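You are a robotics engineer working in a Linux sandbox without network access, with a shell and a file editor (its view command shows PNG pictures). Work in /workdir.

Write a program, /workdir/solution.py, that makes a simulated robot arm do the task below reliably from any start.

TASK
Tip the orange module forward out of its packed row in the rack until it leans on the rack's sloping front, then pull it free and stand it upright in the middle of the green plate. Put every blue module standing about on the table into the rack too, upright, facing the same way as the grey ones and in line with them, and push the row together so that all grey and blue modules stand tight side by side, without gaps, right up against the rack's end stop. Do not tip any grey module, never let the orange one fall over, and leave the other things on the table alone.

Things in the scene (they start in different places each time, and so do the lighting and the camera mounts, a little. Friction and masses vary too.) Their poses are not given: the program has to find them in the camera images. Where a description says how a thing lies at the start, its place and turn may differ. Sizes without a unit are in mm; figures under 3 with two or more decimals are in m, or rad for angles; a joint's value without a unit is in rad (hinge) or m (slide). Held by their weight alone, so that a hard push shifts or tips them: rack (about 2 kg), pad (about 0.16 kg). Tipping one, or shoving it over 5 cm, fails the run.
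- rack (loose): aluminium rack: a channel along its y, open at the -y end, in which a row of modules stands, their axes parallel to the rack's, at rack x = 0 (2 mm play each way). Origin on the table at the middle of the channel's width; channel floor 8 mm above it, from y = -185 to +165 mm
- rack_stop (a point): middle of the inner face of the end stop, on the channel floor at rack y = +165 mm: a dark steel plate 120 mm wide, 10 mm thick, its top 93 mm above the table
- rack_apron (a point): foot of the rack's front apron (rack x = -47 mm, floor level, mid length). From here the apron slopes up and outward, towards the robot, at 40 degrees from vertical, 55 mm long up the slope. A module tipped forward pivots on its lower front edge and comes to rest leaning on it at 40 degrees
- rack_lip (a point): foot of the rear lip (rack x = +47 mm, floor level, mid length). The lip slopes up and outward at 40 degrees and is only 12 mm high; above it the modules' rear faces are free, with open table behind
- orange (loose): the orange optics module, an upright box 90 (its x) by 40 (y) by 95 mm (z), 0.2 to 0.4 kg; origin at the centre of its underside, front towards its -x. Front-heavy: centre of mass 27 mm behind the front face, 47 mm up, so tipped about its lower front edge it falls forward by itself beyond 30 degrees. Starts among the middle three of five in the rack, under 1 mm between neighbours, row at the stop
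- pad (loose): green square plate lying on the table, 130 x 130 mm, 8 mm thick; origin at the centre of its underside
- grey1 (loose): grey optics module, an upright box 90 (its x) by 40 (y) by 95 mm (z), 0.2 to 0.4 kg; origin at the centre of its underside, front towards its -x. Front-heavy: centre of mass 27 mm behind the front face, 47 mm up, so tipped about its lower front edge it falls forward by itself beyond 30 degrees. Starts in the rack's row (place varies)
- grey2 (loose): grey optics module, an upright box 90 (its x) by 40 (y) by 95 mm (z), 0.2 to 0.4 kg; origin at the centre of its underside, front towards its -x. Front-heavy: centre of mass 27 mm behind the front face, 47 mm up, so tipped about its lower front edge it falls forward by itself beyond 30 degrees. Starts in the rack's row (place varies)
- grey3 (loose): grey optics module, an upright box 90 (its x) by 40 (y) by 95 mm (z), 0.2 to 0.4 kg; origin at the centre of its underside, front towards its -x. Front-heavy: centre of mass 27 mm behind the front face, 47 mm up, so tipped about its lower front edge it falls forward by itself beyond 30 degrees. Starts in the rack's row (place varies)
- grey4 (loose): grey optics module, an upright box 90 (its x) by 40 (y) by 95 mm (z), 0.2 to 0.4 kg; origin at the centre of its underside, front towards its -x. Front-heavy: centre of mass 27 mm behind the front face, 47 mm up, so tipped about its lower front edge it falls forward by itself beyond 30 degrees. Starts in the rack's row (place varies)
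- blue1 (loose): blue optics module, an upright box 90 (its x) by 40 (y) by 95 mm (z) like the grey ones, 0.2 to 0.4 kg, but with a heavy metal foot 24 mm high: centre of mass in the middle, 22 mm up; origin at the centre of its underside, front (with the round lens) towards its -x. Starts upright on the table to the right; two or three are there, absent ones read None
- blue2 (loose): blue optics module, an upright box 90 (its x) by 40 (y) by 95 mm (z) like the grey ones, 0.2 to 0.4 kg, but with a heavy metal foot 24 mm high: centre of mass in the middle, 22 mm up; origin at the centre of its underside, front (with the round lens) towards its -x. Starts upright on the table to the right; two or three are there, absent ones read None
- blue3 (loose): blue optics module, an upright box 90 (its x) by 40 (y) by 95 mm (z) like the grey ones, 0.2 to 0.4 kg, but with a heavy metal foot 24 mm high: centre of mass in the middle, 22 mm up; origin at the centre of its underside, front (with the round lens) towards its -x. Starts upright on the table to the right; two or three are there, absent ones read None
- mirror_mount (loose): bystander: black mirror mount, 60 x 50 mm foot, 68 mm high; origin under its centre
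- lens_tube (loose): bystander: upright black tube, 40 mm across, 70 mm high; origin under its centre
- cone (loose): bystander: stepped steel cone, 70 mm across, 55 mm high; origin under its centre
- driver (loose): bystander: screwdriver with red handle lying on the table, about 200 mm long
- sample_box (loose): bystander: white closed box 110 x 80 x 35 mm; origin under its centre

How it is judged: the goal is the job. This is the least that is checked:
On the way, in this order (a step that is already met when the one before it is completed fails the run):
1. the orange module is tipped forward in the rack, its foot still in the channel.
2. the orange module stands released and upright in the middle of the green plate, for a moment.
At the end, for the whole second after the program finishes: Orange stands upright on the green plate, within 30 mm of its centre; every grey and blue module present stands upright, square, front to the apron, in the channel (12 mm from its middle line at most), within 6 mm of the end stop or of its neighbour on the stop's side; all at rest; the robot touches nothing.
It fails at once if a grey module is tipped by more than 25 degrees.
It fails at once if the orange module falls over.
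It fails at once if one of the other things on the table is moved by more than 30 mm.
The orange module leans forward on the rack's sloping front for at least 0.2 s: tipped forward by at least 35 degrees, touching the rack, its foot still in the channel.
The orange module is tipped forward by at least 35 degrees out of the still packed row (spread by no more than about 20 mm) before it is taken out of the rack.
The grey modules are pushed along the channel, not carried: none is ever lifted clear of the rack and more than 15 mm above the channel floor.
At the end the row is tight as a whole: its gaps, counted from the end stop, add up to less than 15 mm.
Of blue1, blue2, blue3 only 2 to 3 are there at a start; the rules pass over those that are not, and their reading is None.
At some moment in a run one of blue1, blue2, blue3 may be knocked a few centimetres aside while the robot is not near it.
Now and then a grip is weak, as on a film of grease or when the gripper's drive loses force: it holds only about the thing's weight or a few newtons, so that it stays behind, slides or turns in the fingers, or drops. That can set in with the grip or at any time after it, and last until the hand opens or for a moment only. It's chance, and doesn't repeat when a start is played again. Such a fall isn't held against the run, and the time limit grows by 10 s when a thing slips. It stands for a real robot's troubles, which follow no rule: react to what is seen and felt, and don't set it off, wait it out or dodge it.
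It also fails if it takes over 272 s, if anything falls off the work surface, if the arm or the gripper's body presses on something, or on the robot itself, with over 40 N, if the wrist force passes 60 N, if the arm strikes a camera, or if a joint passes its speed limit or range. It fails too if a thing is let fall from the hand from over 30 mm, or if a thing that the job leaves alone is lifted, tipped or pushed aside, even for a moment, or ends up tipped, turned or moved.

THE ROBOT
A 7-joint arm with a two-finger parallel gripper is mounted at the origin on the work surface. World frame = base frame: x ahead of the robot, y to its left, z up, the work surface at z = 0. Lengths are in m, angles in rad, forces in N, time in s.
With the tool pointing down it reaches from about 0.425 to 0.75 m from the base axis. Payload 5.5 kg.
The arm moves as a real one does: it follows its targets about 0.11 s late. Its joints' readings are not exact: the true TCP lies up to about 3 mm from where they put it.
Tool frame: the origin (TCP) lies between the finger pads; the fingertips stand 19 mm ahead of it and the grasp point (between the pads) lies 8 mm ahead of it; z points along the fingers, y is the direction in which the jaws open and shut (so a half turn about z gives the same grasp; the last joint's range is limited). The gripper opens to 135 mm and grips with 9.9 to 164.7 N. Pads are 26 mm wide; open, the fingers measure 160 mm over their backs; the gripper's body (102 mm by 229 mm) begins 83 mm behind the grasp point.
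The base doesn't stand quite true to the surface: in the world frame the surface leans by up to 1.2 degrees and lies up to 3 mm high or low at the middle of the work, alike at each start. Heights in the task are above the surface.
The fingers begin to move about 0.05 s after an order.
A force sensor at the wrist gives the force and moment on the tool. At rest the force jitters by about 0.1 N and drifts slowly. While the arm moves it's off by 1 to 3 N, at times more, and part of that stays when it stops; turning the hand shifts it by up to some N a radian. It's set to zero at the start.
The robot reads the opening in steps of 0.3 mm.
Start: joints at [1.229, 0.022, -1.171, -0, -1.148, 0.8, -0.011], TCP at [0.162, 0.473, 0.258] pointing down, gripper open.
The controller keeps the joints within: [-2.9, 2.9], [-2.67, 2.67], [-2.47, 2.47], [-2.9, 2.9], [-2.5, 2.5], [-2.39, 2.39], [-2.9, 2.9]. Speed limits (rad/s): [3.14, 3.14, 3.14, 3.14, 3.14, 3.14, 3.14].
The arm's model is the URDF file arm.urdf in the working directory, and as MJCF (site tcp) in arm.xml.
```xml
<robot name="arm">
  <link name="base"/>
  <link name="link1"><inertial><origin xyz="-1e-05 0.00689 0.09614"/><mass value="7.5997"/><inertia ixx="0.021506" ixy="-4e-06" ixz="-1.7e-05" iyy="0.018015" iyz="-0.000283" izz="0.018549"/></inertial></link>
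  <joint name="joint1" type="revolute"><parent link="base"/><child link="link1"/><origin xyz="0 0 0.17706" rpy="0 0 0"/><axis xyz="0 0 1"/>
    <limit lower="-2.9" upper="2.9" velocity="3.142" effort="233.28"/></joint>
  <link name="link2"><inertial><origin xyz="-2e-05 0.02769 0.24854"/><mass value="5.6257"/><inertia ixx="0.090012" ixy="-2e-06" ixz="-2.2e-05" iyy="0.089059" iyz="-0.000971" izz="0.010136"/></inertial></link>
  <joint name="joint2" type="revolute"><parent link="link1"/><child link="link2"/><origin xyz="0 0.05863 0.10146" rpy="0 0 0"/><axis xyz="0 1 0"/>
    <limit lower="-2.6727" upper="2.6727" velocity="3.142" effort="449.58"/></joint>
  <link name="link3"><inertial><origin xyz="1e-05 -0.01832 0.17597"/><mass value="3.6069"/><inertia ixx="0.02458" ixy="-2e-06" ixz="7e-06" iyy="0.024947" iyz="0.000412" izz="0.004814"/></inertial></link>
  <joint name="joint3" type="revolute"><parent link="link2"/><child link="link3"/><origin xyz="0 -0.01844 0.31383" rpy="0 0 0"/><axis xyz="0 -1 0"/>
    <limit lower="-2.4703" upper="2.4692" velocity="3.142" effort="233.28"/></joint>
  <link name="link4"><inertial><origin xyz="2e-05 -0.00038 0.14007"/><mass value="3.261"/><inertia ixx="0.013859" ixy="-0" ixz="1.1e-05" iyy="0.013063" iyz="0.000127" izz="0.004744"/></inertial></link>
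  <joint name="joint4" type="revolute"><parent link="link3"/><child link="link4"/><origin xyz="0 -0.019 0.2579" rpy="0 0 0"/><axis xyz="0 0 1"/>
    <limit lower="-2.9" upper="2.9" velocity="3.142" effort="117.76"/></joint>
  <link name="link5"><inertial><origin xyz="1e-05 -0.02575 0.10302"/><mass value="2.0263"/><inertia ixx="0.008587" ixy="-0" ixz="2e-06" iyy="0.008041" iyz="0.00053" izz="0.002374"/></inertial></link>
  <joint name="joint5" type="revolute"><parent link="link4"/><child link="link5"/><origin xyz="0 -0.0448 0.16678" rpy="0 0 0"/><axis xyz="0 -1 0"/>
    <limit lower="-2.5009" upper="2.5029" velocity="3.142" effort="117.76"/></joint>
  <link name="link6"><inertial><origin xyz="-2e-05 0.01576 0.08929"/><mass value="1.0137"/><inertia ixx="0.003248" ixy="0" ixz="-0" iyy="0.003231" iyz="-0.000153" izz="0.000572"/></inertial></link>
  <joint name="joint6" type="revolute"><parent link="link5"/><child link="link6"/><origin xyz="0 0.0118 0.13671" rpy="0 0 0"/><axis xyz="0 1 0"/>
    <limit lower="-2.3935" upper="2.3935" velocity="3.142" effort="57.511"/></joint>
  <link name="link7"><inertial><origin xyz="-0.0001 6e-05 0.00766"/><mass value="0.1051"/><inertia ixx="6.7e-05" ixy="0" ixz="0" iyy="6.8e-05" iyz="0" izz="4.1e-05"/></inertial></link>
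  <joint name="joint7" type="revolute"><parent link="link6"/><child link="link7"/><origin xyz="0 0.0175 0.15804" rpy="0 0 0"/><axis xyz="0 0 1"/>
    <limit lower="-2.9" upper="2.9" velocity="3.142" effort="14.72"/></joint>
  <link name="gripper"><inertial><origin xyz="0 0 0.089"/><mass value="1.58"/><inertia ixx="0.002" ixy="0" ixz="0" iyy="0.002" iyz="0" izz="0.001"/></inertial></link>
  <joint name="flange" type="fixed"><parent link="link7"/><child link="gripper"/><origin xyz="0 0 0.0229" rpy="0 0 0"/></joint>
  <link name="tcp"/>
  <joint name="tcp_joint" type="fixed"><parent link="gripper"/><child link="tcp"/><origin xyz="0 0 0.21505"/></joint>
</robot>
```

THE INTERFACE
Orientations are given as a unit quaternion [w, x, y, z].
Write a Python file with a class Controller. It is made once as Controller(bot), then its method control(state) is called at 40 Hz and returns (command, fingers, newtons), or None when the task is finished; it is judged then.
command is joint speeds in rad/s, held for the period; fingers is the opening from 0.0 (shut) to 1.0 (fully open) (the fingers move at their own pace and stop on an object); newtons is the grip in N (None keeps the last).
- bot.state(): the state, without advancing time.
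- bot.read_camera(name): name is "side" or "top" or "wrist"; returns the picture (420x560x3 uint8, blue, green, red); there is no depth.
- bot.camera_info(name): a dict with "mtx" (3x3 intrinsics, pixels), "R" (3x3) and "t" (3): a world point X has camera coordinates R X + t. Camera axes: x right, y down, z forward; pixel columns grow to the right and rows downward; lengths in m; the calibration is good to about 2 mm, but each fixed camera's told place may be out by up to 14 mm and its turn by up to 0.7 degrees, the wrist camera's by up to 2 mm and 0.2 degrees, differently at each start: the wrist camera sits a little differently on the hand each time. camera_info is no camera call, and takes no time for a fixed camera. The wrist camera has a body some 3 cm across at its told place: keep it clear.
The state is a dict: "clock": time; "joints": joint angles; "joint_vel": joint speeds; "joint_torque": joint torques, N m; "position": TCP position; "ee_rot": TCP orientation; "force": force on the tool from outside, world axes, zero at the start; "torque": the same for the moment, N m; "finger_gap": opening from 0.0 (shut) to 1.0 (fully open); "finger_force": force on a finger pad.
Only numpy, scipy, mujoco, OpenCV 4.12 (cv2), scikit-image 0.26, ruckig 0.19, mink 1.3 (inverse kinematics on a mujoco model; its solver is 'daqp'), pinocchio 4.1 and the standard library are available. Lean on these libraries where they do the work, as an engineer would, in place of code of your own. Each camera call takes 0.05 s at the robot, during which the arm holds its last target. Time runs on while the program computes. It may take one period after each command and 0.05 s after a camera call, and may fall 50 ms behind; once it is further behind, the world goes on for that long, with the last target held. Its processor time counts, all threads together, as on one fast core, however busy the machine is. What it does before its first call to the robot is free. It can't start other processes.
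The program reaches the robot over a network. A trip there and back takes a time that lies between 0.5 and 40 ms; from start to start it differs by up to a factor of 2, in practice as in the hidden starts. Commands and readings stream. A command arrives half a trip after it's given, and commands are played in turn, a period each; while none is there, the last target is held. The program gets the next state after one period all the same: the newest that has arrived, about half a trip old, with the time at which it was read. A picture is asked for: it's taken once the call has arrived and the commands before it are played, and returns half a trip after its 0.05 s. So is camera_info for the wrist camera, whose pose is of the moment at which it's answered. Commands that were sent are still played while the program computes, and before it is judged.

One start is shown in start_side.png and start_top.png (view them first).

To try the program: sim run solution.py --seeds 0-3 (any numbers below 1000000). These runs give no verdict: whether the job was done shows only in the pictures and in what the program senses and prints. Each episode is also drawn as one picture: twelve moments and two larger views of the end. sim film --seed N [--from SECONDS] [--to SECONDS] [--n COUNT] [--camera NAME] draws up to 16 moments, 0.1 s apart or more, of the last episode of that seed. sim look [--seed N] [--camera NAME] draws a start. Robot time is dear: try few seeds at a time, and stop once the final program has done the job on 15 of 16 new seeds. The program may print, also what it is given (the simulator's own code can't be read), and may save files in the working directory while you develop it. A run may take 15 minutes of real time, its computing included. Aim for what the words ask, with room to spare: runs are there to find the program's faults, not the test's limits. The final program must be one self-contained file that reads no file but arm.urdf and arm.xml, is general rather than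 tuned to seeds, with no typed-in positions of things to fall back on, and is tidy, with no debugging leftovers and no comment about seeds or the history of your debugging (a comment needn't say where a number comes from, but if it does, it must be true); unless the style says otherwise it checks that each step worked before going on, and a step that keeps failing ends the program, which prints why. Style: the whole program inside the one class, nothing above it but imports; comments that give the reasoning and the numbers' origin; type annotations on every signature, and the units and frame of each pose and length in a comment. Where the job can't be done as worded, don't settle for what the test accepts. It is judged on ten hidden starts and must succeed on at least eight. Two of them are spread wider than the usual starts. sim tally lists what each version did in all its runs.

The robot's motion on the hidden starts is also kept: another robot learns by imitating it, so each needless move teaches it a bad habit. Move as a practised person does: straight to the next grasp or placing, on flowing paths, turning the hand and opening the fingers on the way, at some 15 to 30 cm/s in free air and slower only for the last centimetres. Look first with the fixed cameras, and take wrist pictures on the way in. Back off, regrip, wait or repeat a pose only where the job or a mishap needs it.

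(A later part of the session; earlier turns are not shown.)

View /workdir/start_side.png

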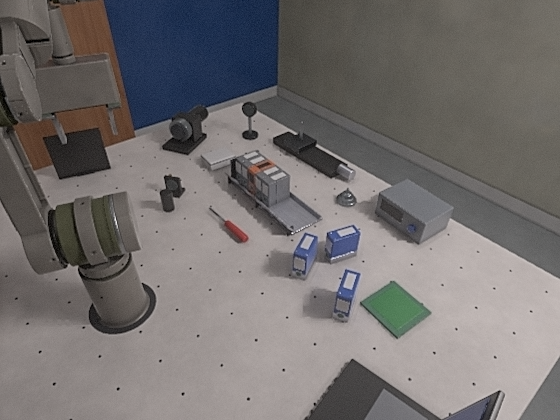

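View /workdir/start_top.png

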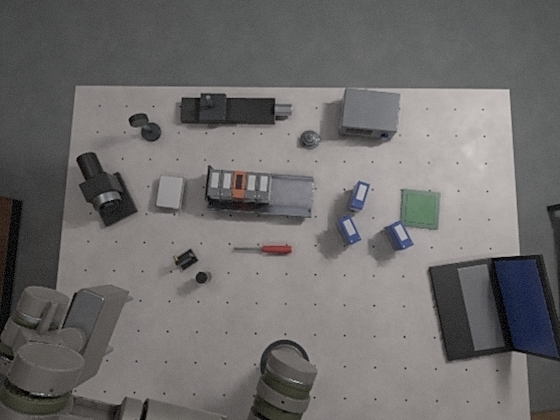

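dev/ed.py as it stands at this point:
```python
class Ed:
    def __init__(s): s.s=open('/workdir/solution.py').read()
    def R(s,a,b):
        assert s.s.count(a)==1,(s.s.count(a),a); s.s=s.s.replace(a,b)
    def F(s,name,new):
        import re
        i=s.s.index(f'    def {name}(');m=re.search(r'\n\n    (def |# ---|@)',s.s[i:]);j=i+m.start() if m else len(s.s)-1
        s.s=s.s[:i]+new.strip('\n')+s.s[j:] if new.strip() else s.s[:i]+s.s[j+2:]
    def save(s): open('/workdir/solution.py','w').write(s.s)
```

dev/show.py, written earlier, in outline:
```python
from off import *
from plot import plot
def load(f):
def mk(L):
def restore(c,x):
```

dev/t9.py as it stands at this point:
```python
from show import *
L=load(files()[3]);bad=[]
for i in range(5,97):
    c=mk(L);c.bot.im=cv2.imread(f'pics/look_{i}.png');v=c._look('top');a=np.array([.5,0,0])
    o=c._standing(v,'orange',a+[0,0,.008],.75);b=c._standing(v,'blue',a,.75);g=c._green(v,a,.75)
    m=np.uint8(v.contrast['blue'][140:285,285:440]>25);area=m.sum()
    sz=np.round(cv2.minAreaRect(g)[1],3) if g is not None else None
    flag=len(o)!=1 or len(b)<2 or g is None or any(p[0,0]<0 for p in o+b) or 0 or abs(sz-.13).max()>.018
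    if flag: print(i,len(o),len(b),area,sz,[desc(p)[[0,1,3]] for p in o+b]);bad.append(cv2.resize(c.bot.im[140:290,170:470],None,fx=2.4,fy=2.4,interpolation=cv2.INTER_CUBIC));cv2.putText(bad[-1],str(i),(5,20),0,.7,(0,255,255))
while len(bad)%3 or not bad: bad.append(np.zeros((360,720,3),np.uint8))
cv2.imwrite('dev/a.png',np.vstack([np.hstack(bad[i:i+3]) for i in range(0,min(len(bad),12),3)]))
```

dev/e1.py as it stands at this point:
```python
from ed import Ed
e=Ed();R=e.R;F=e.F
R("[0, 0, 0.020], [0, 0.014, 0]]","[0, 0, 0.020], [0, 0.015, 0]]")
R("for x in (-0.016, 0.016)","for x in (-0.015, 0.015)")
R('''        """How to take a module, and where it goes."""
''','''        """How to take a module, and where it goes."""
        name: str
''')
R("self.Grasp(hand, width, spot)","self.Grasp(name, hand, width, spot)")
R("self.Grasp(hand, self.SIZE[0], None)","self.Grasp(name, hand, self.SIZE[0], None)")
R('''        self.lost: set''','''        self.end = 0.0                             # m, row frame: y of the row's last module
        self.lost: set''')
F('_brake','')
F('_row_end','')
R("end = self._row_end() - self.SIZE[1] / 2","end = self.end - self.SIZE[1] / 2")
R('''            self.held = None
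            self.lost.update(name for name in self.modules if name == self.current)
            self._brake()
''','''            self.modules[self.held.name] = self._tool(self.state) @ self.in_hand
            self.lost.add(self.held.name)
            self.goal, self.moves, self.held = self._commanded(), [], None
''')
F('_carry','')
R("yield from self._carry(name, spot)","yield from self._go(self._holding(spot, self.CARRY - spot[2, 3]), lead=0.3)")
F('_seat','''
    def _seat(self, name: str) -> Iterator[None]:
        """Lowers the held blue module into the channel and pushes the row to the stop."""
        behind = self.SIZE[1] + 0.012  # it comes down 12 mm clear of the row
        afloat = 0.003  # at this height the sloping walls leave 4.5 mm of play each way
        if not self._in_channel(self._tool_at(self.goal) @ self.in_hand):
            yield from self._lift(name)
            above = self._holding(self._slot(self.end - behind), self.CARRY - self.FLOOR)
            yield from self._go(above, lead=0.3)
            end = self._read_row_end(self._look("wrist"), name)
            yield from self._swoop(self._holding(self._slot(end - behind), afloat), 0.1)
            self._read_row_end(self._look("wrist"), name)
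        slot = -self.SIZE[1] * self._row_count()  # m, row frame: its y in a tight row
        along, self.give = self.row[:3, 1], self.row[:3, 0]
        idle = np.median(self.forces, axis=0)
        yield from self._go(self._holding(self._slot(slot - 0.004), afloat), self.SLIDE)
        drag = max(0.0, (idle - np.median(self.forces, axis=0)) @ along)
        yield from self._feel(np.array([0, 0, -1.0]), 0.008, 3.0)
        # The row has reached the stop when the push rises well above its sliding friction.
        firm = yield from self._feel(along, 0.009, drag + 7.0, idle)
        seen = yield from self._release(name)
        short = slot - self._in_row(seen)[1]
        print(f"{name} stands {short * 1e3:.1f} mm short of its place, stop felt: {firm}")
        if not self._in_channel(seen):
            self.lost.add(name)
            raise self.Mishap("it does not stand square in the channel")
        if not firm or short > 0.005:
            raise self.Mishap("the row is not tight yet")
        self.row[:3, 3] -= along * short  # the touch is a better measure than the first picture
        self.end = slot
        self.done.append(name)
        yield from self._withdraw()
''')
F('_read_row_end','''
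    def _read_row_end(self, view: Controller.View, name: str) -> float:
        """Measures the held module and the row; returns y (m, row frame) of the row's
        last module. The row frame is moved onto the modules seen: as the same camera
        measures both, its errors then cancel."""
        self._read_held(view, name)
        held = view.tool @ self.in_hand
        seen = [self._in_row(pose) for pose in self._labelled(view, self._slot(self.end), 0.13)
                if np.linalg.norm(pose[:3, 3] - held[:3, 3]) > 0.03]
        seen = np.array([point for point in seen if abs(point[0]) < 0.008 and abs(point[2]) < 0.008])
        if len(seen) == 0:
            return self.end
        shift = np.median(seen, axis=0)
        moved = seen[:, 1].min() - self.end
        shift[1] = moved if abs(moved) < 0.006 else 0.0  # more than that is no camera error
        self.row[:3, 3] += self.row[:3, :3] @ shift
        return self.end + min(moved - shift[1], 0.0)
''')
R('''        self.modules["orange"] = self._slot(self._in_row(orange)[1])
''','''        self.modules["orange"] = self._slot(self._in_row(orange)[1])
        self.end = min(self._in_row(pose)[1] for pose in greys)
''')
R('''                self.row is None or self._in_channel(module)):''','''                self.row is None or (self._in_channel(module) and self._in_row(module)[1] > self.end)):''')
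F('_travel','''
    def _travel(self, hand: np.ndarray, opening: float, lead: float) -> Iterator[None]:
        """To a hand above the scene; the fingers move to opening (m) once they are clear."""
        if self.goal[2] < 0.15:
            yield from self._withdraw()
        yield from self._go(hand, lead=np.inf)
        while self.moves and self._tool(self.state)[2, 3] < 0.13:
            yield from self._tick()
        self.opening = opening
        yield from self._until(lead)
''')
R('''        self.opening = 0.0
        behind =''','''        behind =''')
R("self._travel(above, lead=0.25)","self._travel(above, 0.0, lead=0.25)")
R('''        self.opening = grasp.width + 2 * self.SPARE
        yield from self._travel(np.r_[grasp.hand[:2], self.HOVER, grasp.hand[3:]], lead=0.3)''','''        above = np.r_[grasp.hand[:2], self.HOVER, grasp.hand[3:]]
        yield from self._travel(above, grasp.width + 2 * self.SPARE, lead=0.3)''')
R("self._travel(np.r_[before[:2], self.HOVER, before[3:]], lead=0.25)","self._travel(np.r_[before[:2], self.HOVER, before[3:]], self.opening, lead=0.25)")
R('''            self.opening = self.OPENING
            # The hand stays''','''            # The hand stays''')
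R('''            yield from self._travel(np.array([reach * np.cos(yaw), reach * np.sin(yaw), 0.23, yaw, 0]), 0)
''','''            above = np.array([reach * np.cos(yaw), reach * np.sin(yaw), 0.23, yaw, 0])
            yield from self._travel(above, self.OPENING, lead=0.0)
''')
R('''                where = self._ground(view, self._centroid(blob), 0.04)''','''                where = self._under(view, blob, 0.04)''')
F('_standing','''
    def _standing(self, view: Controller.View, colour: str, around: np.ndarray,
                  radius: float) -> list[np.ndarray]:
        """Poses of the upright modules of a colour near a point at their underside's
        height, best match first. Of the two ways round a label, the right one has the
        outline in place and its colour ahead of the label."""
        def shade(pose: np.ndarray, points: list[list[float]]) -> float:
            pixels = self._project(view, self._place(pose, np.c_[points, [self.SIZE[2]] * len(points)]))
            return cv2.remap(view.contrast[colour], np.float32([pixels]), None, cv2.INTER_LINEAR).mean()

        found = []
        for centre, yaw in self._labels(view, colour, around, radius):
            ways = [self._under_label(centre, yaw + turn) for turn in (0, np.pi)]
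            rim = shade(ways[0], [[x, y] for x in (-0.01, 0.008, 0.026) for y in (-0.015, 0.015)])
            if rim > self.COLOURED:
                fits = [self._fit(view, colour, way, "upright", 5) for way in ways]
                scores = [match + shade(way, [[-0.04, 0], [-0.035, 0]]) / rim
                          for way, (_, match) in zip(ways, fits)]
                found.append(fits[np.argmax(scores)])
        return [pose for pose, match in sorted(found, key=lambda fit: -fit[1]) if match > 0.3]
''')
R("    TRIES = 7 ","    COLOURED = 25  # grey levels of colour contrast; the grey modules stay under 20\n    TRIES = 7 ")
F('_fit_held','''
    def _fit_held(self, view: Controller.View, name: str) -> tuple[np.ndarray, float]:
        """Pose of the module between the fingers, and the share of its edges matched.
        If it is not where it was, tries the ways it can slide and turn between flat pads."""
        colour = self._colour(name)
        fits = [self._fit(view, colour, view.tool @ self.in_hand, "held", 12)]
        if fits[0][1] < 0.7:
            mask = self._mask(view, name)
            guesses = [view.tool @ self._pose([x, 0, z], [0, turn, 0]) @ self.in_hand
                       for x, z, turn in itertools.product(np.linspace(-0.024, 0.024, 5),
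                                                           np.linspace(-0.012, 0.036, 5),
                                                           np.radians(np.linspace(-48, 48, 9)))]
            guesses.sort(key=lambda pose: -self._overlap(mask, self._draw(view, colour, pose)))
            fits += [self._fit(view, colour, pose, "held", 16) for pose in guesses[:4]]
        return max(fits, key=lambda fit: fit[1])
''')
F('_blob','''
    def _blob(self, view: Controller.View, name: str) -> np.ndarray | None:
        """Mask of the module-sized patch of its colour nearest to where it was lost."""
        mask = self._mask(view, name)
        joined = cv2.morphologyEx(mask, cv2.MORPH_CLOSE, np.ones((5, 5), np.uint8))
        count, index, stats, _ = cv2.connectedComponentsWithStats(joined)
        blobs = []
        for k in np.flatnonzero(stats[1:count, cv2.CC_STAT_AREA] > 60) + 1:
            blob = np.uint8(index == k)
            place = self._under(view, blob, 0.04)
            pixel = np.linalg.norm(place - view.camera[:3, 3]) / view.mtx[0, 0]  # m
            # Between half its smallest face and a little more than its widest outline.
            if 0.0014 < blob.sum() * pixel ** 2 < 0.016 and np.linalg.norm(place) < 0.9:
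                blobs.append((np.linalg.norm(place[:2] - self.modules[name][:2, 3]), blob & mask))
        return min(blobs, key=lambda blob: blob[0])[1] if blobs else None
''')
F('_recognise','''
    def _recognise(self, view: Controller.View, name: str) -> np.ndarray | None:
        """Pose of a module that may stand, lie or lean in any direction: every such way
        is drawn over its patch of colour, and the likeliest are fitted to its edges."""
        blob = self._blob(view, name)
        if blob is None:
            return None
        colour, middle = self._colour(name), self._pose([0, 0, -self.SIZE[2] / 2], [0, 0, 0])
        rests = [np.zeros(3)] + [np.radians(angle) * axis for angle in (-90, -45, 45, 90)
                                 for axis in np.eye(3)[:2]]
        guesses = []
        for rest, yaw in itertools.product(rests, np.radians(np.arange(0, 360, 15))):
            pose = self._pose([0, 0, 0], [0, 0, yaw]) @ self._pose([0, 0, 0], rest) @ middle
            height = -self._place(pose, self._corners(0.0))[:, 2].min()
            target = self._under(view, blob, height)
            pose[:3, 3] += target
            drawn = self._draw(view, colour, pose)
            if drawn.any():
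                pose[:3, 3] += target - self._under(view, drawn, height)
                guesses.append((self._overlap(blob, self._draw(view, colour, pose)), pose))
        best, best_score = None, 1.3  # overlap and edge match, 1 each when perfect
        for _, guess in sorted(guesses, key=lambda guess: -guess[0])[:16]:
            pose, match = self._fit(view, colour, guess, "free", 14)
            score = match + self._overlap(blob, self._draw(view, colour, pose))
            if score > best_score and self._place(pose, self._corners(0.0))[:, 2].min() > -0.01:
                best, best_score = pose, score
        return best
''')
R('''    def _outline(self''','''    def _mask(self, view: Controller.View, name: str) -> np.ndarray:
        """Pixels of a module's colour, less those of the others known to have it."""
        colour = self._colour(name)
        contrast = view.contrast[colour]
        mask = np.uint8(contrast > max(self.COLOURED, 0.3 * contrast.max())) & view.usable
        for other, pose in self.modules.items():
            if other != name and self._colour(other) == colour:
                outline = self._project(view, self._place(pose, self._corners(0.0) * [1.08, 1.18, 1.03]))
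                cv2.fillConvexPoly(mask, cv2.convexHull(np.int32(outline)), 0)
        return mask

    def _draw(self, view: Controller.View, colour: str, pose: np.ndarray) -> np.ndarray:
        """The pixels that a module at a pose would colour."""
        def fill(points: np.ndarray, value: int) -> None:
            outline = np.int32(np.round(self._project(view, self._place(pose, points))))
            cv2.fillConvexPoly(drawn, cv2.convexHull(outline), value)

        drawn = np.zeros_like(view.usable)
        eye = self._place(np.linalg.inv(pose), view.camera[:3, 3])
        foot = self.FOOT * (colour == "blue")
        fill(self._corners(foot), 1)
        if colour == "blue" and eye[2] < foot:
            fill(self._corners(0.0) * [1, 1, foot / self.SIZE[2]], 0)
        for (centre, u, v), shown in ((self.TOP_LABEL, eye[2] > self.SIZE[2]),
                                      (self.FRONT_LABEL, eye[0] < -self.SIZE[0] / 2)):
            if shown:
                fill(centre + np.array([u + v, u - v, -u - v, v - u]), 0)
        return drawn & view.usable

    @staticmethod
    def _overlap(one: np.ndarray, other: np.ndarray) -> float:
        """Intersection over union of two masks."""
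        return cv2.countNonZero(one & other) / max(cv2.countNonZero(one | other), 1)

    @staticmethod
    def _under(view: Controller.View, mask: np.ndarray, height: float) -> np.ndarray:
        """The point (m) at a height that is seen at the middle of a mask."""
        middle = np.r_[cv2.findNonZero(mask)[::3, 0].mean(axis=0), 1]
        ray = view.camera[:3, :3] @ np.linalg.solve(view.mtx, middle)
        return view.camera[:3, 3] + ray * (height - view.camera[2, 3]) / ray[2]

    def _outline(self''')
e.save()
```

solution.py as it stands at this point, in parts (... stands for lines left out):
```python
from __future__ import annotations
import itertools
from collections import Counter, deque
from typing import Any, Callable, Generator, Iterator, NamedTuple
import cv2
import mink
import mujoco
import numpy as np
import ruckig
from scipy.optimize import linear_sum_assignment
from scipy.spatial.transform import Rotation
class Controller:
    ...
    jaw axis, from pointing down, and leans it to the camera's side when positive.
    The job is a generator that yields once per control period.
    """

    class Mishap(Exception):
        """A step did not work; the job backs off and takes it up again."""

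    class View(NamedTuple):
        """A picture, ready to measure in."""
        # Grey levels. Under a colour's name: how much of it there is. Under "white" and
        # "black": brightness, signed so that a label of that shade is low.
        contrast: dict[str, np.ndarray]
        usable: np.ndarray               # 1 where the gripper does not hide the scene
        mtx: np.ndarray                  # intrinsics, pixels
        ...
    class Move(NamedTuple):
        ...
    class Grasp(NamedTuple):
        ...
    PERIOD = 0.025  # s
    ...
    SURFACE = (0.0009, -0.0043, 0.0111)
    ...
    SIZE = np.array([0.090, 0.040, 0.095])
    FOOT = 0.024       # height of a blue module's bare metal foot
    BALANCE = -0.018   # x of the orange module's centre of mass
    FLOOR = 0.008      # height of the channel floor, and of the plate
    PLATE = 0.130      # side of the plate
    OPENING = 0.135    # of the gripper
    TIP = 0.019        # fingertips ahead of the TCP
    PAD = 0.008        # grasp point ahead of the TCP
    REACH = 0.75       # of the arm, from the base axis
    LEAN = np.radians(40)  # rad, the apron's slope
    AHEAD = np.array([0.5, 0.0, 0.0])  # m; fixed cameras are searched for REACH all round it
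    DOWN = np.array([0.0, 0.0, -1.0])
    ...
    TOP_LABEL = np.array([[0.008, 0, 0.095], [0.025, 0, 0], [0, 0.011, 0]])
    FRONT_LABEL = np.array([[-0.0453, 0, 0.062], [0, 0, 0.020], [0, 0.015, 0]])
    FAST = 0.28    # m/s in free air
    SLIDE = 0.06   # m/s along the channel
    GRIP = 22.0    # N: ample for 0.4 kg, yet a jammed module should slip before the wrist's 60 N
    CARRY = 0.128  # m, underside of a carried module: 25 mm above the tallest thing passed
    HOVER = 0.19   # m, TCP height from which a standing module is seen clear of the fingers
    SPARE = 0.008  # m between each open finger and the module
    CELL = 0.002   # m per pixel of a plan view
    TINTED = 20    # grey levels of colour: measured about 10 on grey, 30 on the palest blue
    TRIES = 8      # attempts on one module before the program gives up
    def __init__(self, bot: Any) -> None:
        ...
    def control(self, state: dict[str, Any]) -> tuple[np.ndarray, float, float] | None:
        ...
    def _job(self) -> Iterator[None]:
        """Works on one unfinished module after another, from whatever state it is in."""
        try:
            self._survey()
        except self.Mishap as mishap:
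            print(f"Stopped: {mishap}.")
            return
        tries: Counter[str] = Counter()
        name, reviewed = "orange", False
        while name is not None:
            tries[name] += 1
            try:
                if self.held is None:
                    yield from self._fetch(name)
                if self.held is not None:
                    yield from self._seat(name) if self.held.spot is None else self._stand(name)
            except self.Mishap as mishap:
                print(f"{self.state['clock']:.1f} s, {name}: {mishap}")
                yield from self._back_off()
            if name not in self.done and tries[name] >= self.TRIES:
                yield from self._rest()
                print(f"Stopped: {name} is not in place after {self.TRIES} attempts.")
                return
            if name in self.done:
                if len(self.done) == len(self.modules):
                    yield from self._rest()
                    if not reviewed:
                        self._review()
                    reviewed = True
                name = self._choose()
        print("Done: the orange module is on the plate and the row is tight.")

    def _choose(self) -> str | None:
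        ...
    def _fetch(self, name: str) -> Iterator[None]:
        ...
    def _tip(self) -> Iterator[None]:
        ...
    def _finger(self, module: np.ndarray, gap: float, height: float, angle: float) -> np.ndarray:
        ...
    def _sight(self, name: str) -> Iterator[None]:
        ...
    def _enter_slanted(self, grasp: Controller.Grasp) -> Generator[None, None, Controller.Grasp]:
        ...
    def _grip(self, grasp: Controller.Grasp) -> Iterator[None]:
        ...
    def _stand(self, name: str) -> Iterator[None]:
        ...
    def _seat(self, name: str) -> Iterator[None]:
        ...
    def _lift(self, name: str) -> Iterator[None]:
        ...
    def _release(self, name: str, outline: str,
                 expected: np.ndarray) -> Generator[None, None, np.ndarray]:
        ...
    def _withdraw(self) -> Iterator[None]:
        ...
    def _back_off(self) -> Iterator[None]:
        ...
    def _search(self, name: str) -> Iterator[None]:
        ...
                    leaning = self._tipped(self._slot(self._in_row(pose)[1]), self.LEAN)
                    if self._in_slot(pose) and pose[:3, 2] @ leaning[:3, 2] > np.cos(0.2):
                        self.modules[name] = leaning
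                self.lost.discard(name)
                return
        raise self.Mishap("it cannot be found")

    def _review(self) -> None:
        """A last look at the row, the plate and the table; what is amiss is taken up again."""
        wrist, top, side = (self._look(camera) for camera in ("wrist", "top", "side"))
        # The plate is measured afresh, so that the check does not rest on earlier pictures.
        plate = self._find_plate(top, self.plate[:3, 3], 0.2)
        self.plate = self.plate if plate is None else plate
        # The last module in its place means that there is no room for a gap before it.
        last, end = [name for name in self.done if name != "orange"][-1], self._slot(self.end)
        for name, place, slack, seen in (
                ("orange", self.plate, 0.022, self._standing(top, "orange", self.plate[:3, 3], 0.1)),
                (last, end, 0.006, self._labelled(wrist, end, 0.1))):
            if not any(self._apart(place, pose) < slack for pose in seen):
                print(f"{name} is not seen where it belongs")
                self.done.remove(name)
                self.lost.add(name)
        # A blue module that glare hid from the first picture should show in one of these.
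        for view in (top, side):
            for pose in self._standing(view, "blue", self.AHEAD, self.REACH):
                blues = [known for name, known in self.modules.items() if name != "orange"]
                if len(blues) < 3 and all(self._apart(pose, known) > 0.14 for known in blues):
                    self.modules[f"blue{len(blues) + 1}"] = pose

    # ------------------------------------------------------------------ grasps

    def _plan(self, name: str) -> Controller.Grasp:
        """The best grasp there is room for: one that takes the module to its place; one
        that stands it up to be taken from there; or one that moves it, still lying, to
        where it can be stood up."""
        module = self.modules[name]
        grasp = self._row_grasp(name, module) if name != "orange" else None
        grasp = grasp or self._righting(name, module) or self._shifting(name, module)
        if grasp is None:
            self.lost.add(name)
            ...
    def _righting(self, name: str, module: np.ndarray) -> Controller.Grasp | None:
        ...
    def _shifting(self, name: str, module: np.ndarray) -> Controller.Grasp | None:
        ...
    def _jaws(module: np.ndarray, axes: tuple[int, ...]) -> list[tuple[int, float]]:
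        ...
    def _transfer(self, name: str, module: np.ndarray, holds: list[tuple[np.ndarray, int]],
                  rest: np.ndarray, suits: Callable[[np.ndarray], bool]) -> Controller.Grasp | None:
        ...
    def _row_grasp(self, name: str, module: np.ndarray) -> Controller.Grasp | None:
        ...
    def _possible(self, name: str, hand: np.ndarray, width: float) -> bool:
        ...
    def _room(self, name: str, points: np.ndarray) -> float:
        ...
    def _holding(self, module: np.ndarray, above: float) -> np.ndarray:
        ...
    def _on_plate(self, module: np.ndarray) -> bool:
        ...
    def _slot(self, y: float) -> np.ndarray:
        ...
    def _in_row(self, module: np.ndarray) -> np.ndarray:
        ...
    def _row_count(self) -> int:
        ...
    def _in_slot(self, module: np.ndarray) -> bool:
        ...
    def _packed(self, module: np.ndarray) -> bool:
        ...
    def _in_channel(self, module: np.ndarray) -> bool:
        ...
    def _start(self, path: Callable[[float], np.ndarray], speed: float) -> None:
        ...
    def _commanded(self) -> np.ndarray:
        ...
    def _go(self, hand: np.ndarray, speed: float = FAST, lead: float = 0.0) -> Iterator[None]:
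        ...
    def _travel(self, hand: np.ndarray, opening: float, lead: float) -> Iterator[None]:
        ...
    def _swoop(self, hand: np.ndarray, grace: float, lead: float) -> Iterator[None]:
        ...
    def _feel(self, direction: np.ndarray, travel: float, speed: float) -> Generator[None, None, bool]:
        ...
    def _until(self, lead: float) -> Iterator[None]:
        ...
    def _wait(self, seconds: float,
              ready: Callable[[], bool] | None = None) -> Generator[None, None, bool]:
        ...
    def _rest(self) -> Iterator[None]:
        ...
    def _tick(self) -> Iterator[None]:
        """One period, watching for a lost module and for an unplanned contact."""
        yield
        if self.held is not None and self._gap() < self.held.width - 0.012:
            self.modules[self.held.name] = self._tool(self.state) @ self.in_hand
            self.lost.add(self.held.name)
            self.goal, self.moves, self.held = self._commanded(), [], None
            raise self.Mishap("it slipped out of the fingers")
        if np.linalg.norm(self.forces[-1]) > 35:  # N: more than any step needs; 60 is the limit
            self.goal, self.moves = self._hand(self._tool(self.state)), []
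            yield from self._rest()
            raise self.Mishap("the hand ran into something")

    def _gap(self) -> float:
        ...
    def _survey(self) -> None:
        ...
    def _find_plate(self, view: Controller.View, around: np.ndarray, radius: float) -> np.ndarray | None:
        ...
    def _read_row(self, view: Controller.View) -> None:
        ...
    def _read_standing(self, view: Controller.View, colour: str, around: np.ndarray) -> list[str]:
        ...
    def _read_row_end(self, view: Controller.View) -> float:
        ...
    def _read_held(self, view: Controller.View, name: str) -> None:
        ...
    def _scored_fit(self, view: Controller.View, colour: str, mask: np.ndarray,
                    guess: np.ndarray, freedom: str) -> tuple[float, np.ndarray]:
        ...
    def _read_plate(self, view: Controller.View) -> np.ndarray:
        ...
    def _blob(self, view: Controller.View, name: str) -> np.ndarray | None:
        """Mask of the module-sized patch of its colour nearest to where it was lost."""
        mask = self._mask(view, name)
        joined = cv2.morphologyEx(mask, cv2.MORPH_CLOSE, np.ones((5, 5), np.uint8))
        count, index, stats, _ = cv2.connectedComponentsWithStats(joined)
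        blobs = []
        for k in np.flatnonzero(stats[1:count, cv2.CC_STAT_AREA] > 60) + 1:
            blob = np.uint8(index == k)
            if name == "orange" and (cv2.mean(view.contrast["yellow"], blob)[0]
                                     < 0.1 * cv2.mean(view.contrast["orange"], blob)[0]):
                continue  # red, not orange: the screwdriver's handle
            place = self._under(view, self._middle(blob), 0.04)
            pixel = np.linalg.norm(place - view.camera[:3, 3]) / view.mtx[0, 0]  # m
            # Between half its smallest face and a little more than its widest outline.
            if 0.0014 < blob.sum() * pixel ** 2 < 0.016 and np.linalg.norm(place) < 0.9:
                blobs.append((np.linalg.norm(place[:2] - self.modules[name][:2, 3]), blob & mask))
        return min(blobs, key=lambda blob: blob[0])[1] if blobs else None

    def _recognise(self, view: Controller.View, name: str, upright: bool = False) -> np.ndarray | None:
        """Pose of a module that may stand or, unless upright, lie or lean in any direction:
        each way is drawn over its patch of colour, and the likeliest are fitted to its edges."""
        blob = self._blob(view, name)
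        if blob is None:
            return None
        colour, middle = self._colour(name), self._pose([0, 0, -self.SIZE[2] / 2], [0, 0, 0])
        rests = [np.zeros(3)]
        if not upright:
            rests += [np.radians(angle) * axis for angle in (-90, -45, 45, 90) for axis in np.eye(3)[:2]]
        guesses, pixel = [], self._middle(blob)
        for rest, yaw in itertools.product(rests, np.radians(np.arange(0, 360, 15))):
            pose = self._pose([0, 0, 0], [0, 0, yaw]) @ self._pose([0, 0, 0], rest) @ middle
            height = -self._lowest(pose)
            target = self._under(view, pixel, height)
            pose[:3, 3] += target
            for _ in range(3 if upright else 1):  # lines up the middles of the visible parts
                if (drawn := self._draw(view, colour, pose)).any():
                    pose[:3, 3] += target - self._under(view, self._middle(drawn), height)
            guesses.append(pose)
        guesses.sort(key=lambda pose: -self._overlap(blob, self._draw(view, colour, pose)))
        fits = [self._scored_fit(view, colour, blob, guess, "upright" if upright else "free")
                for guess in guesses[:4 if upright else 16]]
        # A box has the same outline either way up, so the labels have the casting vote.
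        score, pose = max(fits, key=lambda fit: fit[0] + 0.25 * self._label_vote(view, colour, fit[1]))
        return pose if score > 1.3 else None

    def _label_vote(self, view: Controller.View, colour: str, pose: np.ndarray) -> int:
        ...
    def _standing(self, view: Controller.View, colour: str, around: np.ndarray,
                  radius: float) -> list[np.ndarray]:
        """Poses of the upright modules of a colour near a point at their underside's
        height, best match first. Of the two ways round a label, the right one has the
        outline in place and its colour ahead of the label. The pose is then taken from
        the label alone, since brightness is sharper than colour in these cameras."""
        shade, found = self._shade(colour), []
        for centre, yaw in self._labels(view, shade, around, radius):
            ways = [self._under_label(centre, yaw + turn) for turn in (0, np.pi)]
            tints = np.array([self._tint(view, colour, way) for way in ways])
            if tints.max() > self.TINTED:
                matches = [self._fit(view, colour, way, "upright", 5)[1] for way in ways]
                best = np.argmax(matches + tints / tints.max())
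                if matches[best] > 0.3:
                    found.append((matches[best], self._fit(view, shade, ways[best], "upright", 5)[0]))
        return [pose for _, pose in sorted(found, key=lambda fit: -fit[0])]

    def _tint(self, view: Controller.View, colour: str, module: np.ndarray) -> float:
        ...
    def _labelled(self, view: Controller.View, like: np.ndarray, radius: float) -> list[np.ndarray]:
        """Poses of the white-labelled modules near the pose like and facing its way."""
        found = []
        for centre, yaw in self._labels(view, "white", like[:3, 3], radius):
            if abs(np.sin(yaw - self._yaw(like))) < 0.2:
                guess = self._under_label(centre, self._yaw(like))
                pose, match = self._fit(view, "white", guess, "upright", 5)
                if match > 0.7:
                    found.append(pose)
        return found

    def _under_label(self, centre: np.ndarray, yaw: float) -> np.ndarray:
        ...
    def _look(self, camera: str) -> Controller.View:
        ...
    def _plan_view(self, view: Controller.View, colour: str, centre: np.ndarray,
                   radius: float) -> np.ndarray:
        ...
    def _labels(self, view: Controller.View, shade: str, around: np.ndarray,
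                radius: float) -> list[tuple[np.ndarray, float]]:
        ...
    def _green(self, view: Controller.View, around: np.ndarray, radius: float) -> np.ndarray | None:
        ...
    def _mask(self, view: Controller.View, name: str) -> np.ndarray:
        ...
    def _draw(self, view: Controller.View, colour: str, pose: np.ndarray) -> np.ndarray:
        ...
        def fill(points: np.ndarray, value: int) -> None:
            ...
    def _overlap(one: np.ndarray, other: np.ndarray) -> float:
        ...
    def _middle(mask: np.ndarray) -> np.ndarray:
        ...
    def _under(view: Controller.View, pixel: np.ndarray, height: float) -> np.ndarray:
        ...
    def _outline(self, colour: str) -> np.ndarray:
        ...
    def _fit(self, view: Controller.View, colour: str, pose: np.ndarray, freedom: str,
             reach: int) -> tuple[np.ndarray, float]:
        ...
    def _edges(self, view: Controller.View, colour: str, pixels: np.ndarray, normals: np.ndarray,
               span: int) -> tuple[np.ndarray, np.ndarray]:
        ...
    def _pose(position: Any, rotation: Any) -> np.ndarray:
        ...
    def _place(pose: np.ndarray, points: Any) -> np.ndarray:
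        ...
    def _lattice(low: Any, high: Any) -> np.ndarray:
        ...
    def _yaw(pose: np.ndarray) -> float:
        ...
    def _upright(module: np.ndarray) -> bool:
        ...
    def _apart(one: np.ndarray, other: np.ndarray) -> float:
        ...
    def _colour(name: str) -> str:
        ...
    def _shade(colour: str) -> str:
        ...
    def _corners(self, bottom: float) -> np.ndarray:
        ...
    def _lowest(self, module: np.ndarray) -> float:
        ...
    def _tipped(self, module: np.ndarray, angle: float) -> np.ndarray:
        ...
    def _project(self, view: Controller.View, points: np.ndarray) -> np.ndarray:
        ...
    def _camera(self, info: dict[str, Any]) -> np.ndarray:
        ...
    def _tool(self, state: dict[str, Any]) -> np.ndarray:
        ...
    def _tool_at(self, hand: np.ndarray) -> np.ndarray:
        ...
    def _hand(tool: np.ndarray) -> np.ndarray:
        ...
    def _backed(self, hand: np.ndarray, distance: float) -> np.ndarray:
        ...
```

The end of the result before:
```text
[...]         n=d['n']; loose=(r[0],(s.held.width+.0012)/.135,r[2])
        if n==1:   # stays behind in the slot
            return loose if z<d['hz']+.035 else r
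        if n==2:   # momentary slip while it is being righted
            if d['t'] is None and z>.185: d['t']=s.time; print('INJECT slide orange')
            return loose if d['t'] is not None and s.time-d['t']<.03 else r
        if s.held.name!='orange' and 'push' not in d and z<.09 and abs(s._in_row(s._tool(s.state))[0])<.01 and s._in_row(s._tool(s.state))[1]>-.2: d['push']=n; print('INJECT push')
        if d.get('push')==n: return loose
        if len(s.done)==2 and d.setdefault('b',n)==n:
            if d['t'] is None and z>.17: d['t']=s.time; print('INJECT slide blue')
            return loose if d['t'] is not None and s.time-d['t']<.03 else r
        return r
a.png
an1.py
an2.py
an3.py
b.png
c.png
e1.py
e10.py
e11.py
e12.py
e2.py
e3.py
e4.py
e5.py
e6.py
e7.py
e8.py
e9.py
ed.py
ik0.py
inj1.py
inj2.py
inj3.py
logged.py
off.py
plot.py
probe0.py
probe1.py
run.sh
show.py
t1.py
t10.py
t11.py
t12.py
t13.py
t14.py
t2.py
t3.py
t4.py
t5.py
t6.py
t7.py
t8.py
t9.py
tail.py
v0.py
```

```bash
cd /workdir && cp solution.py dev/v1.py && cat > dev/e13.py <<'E'
from ed import Ed
e=Ed();R=e.R;F=e.F
F('_review','''
    def _review(self) -> None:
        """A last look at the row, the plate and the table; what is amiss is taken up again."""
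        wrist, top, side = (self._look(camera) for camera in ("wrist", "top", "side"))
        # Each camera measures the plate afresh, so that its own error cancels. Glare may
        # blind one of them, so either will do.
        plates = [(view, self._find_plate(view, self.plate[:3, 3], 0.2)) for view in (top, side)]
        plates = [(view, plate) for view, plate in plates if plate is not None]
        stands = any(self._apart(plate, pose) < 0.022 for view, plate in plates
                     for pose in self._standing(view, "orange", plate[:3, 3], 0.1))
        if plates and not stands:
            self.plate = plates[0][1]
        # The last module in its place means that there is no room for a gap before it.
        last, end = [name for name in self.done if name != "orange"][-1], self._slot(self.end)
        seen, match = self._fit(wrist, "white", end, "upright", 10)
        seated = match > 0.6 and self._apart(seen, end) < 0.006
        for name, right in (("orange", stands), (last, seated)):
            if not right:
                print(f"{name} is not seen where it belongs")
                self.done.remove(name)
                self.lost.add(name)
        # A blue module that glare hid from the first picture should show in one of these.
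        for view in (top, side):
            for pose in self._standing(view, "blue", self.AHEAD, self.REACH):
                blues = [known for name, known in self.modules.items() if name != "orange"]
                if len(blues) < 3 and all(self._apart(pose, known) > 0.14 for known in blues):
                    self.modules[f"blue{len(blues) + 1}"] = pose
''')
# labels: second pass in the colour
R('''        for centre, yaw in self._labels(view, shade, around, radius):
''','''        for centre, yaw in self._labels(view, (shade, colour), around, radius):
''')
R('''                if matches[best] > 0.3:
                    found.append((matches[best], self._fit(view, shade, ways[best], "upright", 5)[0]))
''','''                if fits[best][1] > 0.3:
                    pose, match = self._fit(view, shade, ways[best], "upright", 5)
                    found.append((fits[best][1], pose if match > 0.6 else fits[best][0]))
''')
R('''                matches = [self._fit(view, colour, way, "upright", 5)[1] for way in ways]
                best = np.argmax(matches + tints / tints.max())
''','''                fits = [self._fit(view, colour, way, "upright", 5) for way in ways]
                best = np.argmax([match for _, match in fits] + tints / tints.max())
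''')
R('''the label alone, since brightness is sharper than colour in these cameras."""''',
'''the label alone, since brightness is sharper than colour in these cameras, unless
        glare has wiped out the label's brightness."""''')
R('self._labels(view, "white", like','self._labels(view, ("white", "blue"), like')
F('_labels','''
    def _labels(self, view: Controller.View, contrasts: tuple[str, ...], around: np.ndarray,
                radius: float) -> list[tuple[np.ndarray, float]]:
        """Centres (m) and directions of the top labels of modules standing near around.
        A label is a patch of the right size at any of ten thresholds, whatever the light.
        Where several contrasts show it, the first one's patch is taken."""
        centre = around + [0, 0, self.SIZE[2]]
        labels: list[tuple[np.ndarray, float]] = []
        for contrast in contrasts:
            plan = self._plan_view(view, contrast, centre, radius)
            if np.isnan(plan).all():
                break
            patches = [patch for level in np.linspace(np.nanmin(plan), np.nanmax(plan), 12)[1:-1]
                       # A label cut by the unseen merges with it.
                       for patch in self._patches(np.uint8(~(plan > level)))]
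            for _, middle, yaw in sorted(patches, key=lambda patch: patch[0]):
                point = centre + np.r_[middle - radius, 0]
                if all(np.linalg.norm(point - other) > 0.015 for other, _ in labels):
                    labels.append((point, yaw))
        return labels

    def _patches(self, mask: np.ndarray) -> Iterator[tuple[float, np.ndarray, float]]:
        """Error in size (m), middle (m from the corner) and direction of each patch in a
        plan view's mask that is shaped like a top label."""
        for contour in cv2.findContours(mask, cv2.RETR_LIST, cv2.CHAIN_APPROX_SIMPLE)[0]:
            # m^2, negative for a hole. The contour runs just inside the 50 x 22 mm label.
            area = cv2.contourArea(contour, oriented=True) * -self.CELL ** 2
            if 5e-4 < area < 15e-4:
                middle, sides, angle = cv2.minAreaRect(contour)
                width, length = np.sort(sides) * self.CELL
                error = max(abs(length - 0.049), abs(width - 0.021))
                if error < 0.006 and area > 0.7 * length * width:
                    yaw = np.radians(angle + 90 * (sides[0] < sides[1]))
                    yield error, np.array(middle) * self.CELL, yaw
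''')
# blob: only near where it was lost
R('''            # Between half its smallest face and a little more than its widest outline.
            if 0.0014 < blob.sum() * pixel ** 2 < 0.016 and np.linalg.norm(place) < 0.9:
                blobs.append((np.linalg.norm(place[:2] - self.modules[name][:2, 3]), blob & mask))
''','''            away = np.linalg.norm(place[:2] - self.modules[name][:2, 3])
            # Between half its smallest face and a little more than its widest outline, and
            # within a tumble of where it was: farther off are other things of its colour.
            if 0.0014 < blob.sum() * pixel ** 2 < 0.016 and away < 0.25:
                blobs.append((away, blob & mask))
''')
R('''        fits = [self._scored_fit(view, colour, blob, guess, "upright" if upright else "free")
                for guess in guesses[:4 if upright else 16]]
        # A box has the same outline either way up, so the labels have the casting vote.
        score, pose = max(fits, key=lambda fit: fit[0] + 0.25 * self._label_vote(view, colour, fit[1]))
        return pose if score > 1.3 else None
''','''        # One picture says little about a small lean, so resting flat has a head start.
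        flat = [guess for guess in guesses if np.abs(guess[2, :3]).max() > 0.99]
        trials = [(guess, "upright", 0.2) for guess in flat[:4 if upright else 8]]
        trials += [(guess, "free", 0.0) for guess in guesses[:0 if upright else 16]]
        fits = []
        for guess, freedom, bonus in trials:
            score, pose = self._scored_fit(view, colour, blob, guess, freedom)
            if score > 1.3 and -0.01 < self._lowest(pose) < 0.06:  # m: on the table or the rack
                # A box has the same outline either way up, so the labels have the casting vote.
                fits.append((score + bonus + 0.25 * self._label_vote(view, colour, pose), pose))
        return max(fits, key=lambda fit: fit[0])[1] if fits else None
''')
R('''        if np.linalg.norm(self.forces[-1]) > 35:  # N: more than any step needs; 60 is the limit
            self.goal, self.moves = self._hand(self._tool(self.state)), []
            yield from self._rest()
''','''        force = np.linalg.norm(self.forces[-1])
        if force > 28:  # N: more than any step needs; the gripper's body may press with 40
            self.goal, self.moves = self._hand(self._tool(self.state)), []
            away = self.forces[-1] / force * [0.005, 0.005, 0] + [0, 0, 0.01]  # m, off it and up
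            self._start(lambda s: np.r_[away * s, 0, 0], 0.1)
            yield from self._rest()
''')
R('''                print(f"{self.state['clock']:.1f} s, {name}: {mishap}")
                yield from self._back_off()
''','''                print(f"{self.state['clock']:.1f} s, {name}: {mishap}")
                if isinstance(mishap, self.Bump):
                    tries[name] += 2  # so that the third one ends the job
                    if self.held is None and self.row is not None:
                        self.lost.add(name)
                yield from self._back_off()
''')
R('raise self.Mishap("the hand ran into something")','raise self.Bump("the hand ran into something")')
R('''    class View(NamedTuple):''','''    class Bump(Mishap):
        """An unplanned contact: things are not where they were thought to be."""

    class View(NamedTuple):''')
R('''print(f"Stopped: {name} is not in place after {self.TRIES} attempts.")''','''print(f"Stopped: the attempts to put {name} in place keep failing.")''')
e.save()
E
cd dev && python e13.py && cat > t15.py <<'E'
from show import *
import v1, off
def mk1(L):
    infos={x[1]:x[2] for x in L if x[0]=='info'};st=[x[1] for x in L if x[0]=='init'][0]
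    return v1.Controller(Bot(st,infos))
out=[]
for n,f in enumerate(files()):
    L=load(f)
    try: c=mk(L);o=mk1(L)
    except Exception as e: print(n,'skip',e);continue
    P=[x for x in L if x[0]=='pic']
    for x in P:
        if x[5]=='_search' and x[1]=='wrist':
            try: v=restore(c,x);w=restore(o,x)
            except KeyError: continue
            name=min(c.modules,key=lambda k:np.linalg.norm(c.modules[k][:2,3]-v.tool[:2,3]))
            t=time.process_time();a=c._recognise(v,name);t=time.process_time()-t;b=o._recognise(w,name)
            print(n,round(x[4]['clock'],1),name,'new',None if a is None else (desc(a),round(c._lowest(a)*1e3)),'old',None if b is None else (desc(b),round(c._lowest(b)*1e3)),round(t,2))
            if len(out)<24 and (n,x[4]['clock']//8) not in [q[0] for q in out]:
                im=overlay(c,v,x[2],[] if a is None else [(c._colour(name),a)],1);cv2.putText(im,f"{n} {x[4]['clock']:.1f}",(3,410),0,.7,(0,255,255));out.append(((n,x[4]['clock']//8),im))
out=[q[1] for q in out]
while len(out)%4: out.append(out[0]*0)
cv2.imwrite('dev/b.png',np.vstack([np.hstack(out[i:i+4]) for i in range(0,len(out),4)]))
E
cd .. && python dev/t15.py; python dev/t9.py | tail -8
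```

```text
1 9.1 orange new (array([583.9, 129.6,  37.8,   4.2,  43.1]), 7) old (array([583.9, 129.6,  37.8,   4.2,  43.1]), 7) 0.55
2 8.8 orange new (array([601.9, 174.5,  37.1,  -5.8,  44.1]), 6) old (array([601.9, 174.5,  37.1,  -5.8,  44.1]), 6) 0.47
3 9.8 orange new (array([ 623.3, -209.8,   19.9, -104. ,   90. ]), 0) old (array([ 623.3, -209.8,   19.9, -104. ,   89.8]), 0) 0.51
3 37.1 blue1 new (array([444.3, -60.9,  39.6, -59.4,  70.1]), -3) old (array([444.3, -60.9,  39.6, -59.4,  70.1]), -3) 0.5
8 30.1 blue2 new (array([524.6,  73.1,   7.9,   6.6,   0. ]), 8) old (array([ 501.8,   42.5,   -3.7, -179. ,   27.7]), -26) 0.52
8 35.6 blue1 new (array([518.7, 125.7,   6.1,   7. ,   5.7]), 4) old (array([518.7, 125.7,   6.1,   7. ,   5.7]), 4) 0.57
8 39.2 orange new None old None 0.01
```

```bash
cd /workdir && cat dev/t9.py; cat > dev/t16.py <<'E'
from show import *
for n,f in enumerate(files()):
    L=load(f)
    try: c=mk(L)
    except Exception as e: continue
    P=[x for x in L if x[0]=='pic']
    for i,x in enumerate(P):
        if x[5]=='<genexpr>' and x[1]=='wrist':
            V=[restore(c,y) for y in P[i:i+3]]
            s='';
            for v in V[1:]:
                p=c._find_plate(v,c.plate[:3,3],.2)
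                s+=' none' if p is None else f" plate{(c._apart(p,c.plate)*1e3):.0f} "+str([round(c._apart(p,q)*1e3) for q in c._standing(v,'orange',p[:3,3],.1)])
            seen,m=c._fit(V[0],'white',c._slot(c.end),'upright',10)
            # negative control: one slot further out, where nothing stands
            s2,m2=c._fit(V[0],'white',c._slot(c.end-.04),'upright',10)
            s3,m3=c._fit(V[0],'white',c._slot(c.end+.009),'upright',10)
            print(n,s,'last',round(m,2),round(c._apart(seen,c._slot(c.end))*1e3,1),'empty',round(m2,2),'off9',round(m3,2),round(c._apart(s3,c._slot(c.end+.009))*1e3,1),'labels',len(c._labelled(V[0],c._slot(c.end),.1)),
              'blues',[[round(min(c._apart(p,k) for nm,k in c.modules.items() if nm!='orange')*1e3) for p in c._standing(v,'blue',c.AHEAD,c.REACH)] for v in V[1:]])
    if n==8:
        for x in P:
            if x[5]=='_search':
                v=restore(c,x);c.modules['blue2']=c._slot(c.end)
                print(round(x[4]['clock'],1),x[1],(lambda a:None if a is None else desc(a))(c._recognise(v,'blue2')) if x[1]=='wrist' else (lambda b:None if b is None else c._under(v,c._middle(b),.04))(c._blob(v,'blue2')))
E
python dev/t16.py; python dev/t9.py; ls pics | wc -l
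```

```text
from show import *
L=load(files()[3]);bad=[]
for i in range(5,97):
    c=mk(L);c.bot.im=cv2.imread(f'pics/look_{i}.png');v=c._look('top');a=np.array([.5,0,0])
    o=c._standing(v,'orange',a+[0,0,.008],.75);b=c._standing(v,'blue',a,.75);g=c._green(v,a,.75)
    m=np.uint8(v.contrast['blue'][140:285,285:440]>25);area=m.sum()
    sz=np.round(cv2.minAreaRect(g)[1],3) if g is not None else None
    flag=len(o)!=1 or len(b)<2 or g is None or any(p[0,0]<0 for p in o+b) or 0 or abs(sz-.13).max()>.018
    if flag: print(i,len(o),len(b),area,sz,[desc(p)[[0,1,3]] for p in o+b]);bad.append(cv2.resize(c.bot.im[140:290,170:470],None,fx=2.4,fy=2.4,interpolation=cv2.INTER_CUBIC));cv2.putText(bad[-1],str(i),(5,20),0,.7,(0,255,255))
while len(bad)%3 or not bad: bad.append(np.zeros((360,720,3),np.uint8))
cv2.imwrite('dev/a.png',np.vstack([np.hstack(bad[i:i+3]) for i in range(0,min(len(bad),12),3)]))
1  plate3 [3] plate20 [1] last 1.0 1.7 empty 0.0 off9 0.5 1.7 labels 3 blues [[], [18]]
2  plate8 [2] plate20 [2] last 1.0 1.0 empty 0.0 off9 0.54 1.1 labels 3 blues [[], [11, 29]]
3  plate1 [5] plate13 [8] last 1.0 0.9 empty 0.0 off9 0.54 0.6 labels 3 blues [[], [26]]
4  plate1 [2] plate14 [2] last 1.0 0.3 empty 0.0 off9 0.5 0.2 labels 3 blues [[], [25]]
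5  plate4 [2] plate5 [4] last 1.0 0.5 empty 0.0 off9 0.54 0.9 labels 3 blues [[], [23]]
6  plate1 [4] plate13 [5] last 1.0 1.1 empty 0.41 off9 0.57 1.8 labels 3 blues [[], [20]]
7  plate8 [3] plate11 [5] last 1.0 0.3 empty 0.0 off9 0.57 0.5 labels 3 blues [[], [30, 40]]
8  plate5 [1] plate7 [4] last 1.0 0.7 empty 0.0 off9 0.57 0.8 labels 2 blues [[], [16]]
30.1 wrist [524.6  73.1   7.9   6.6   0. ]
35.6 wrist None
35.8 top None
35.9 side None
39.2 wrist None
123
```

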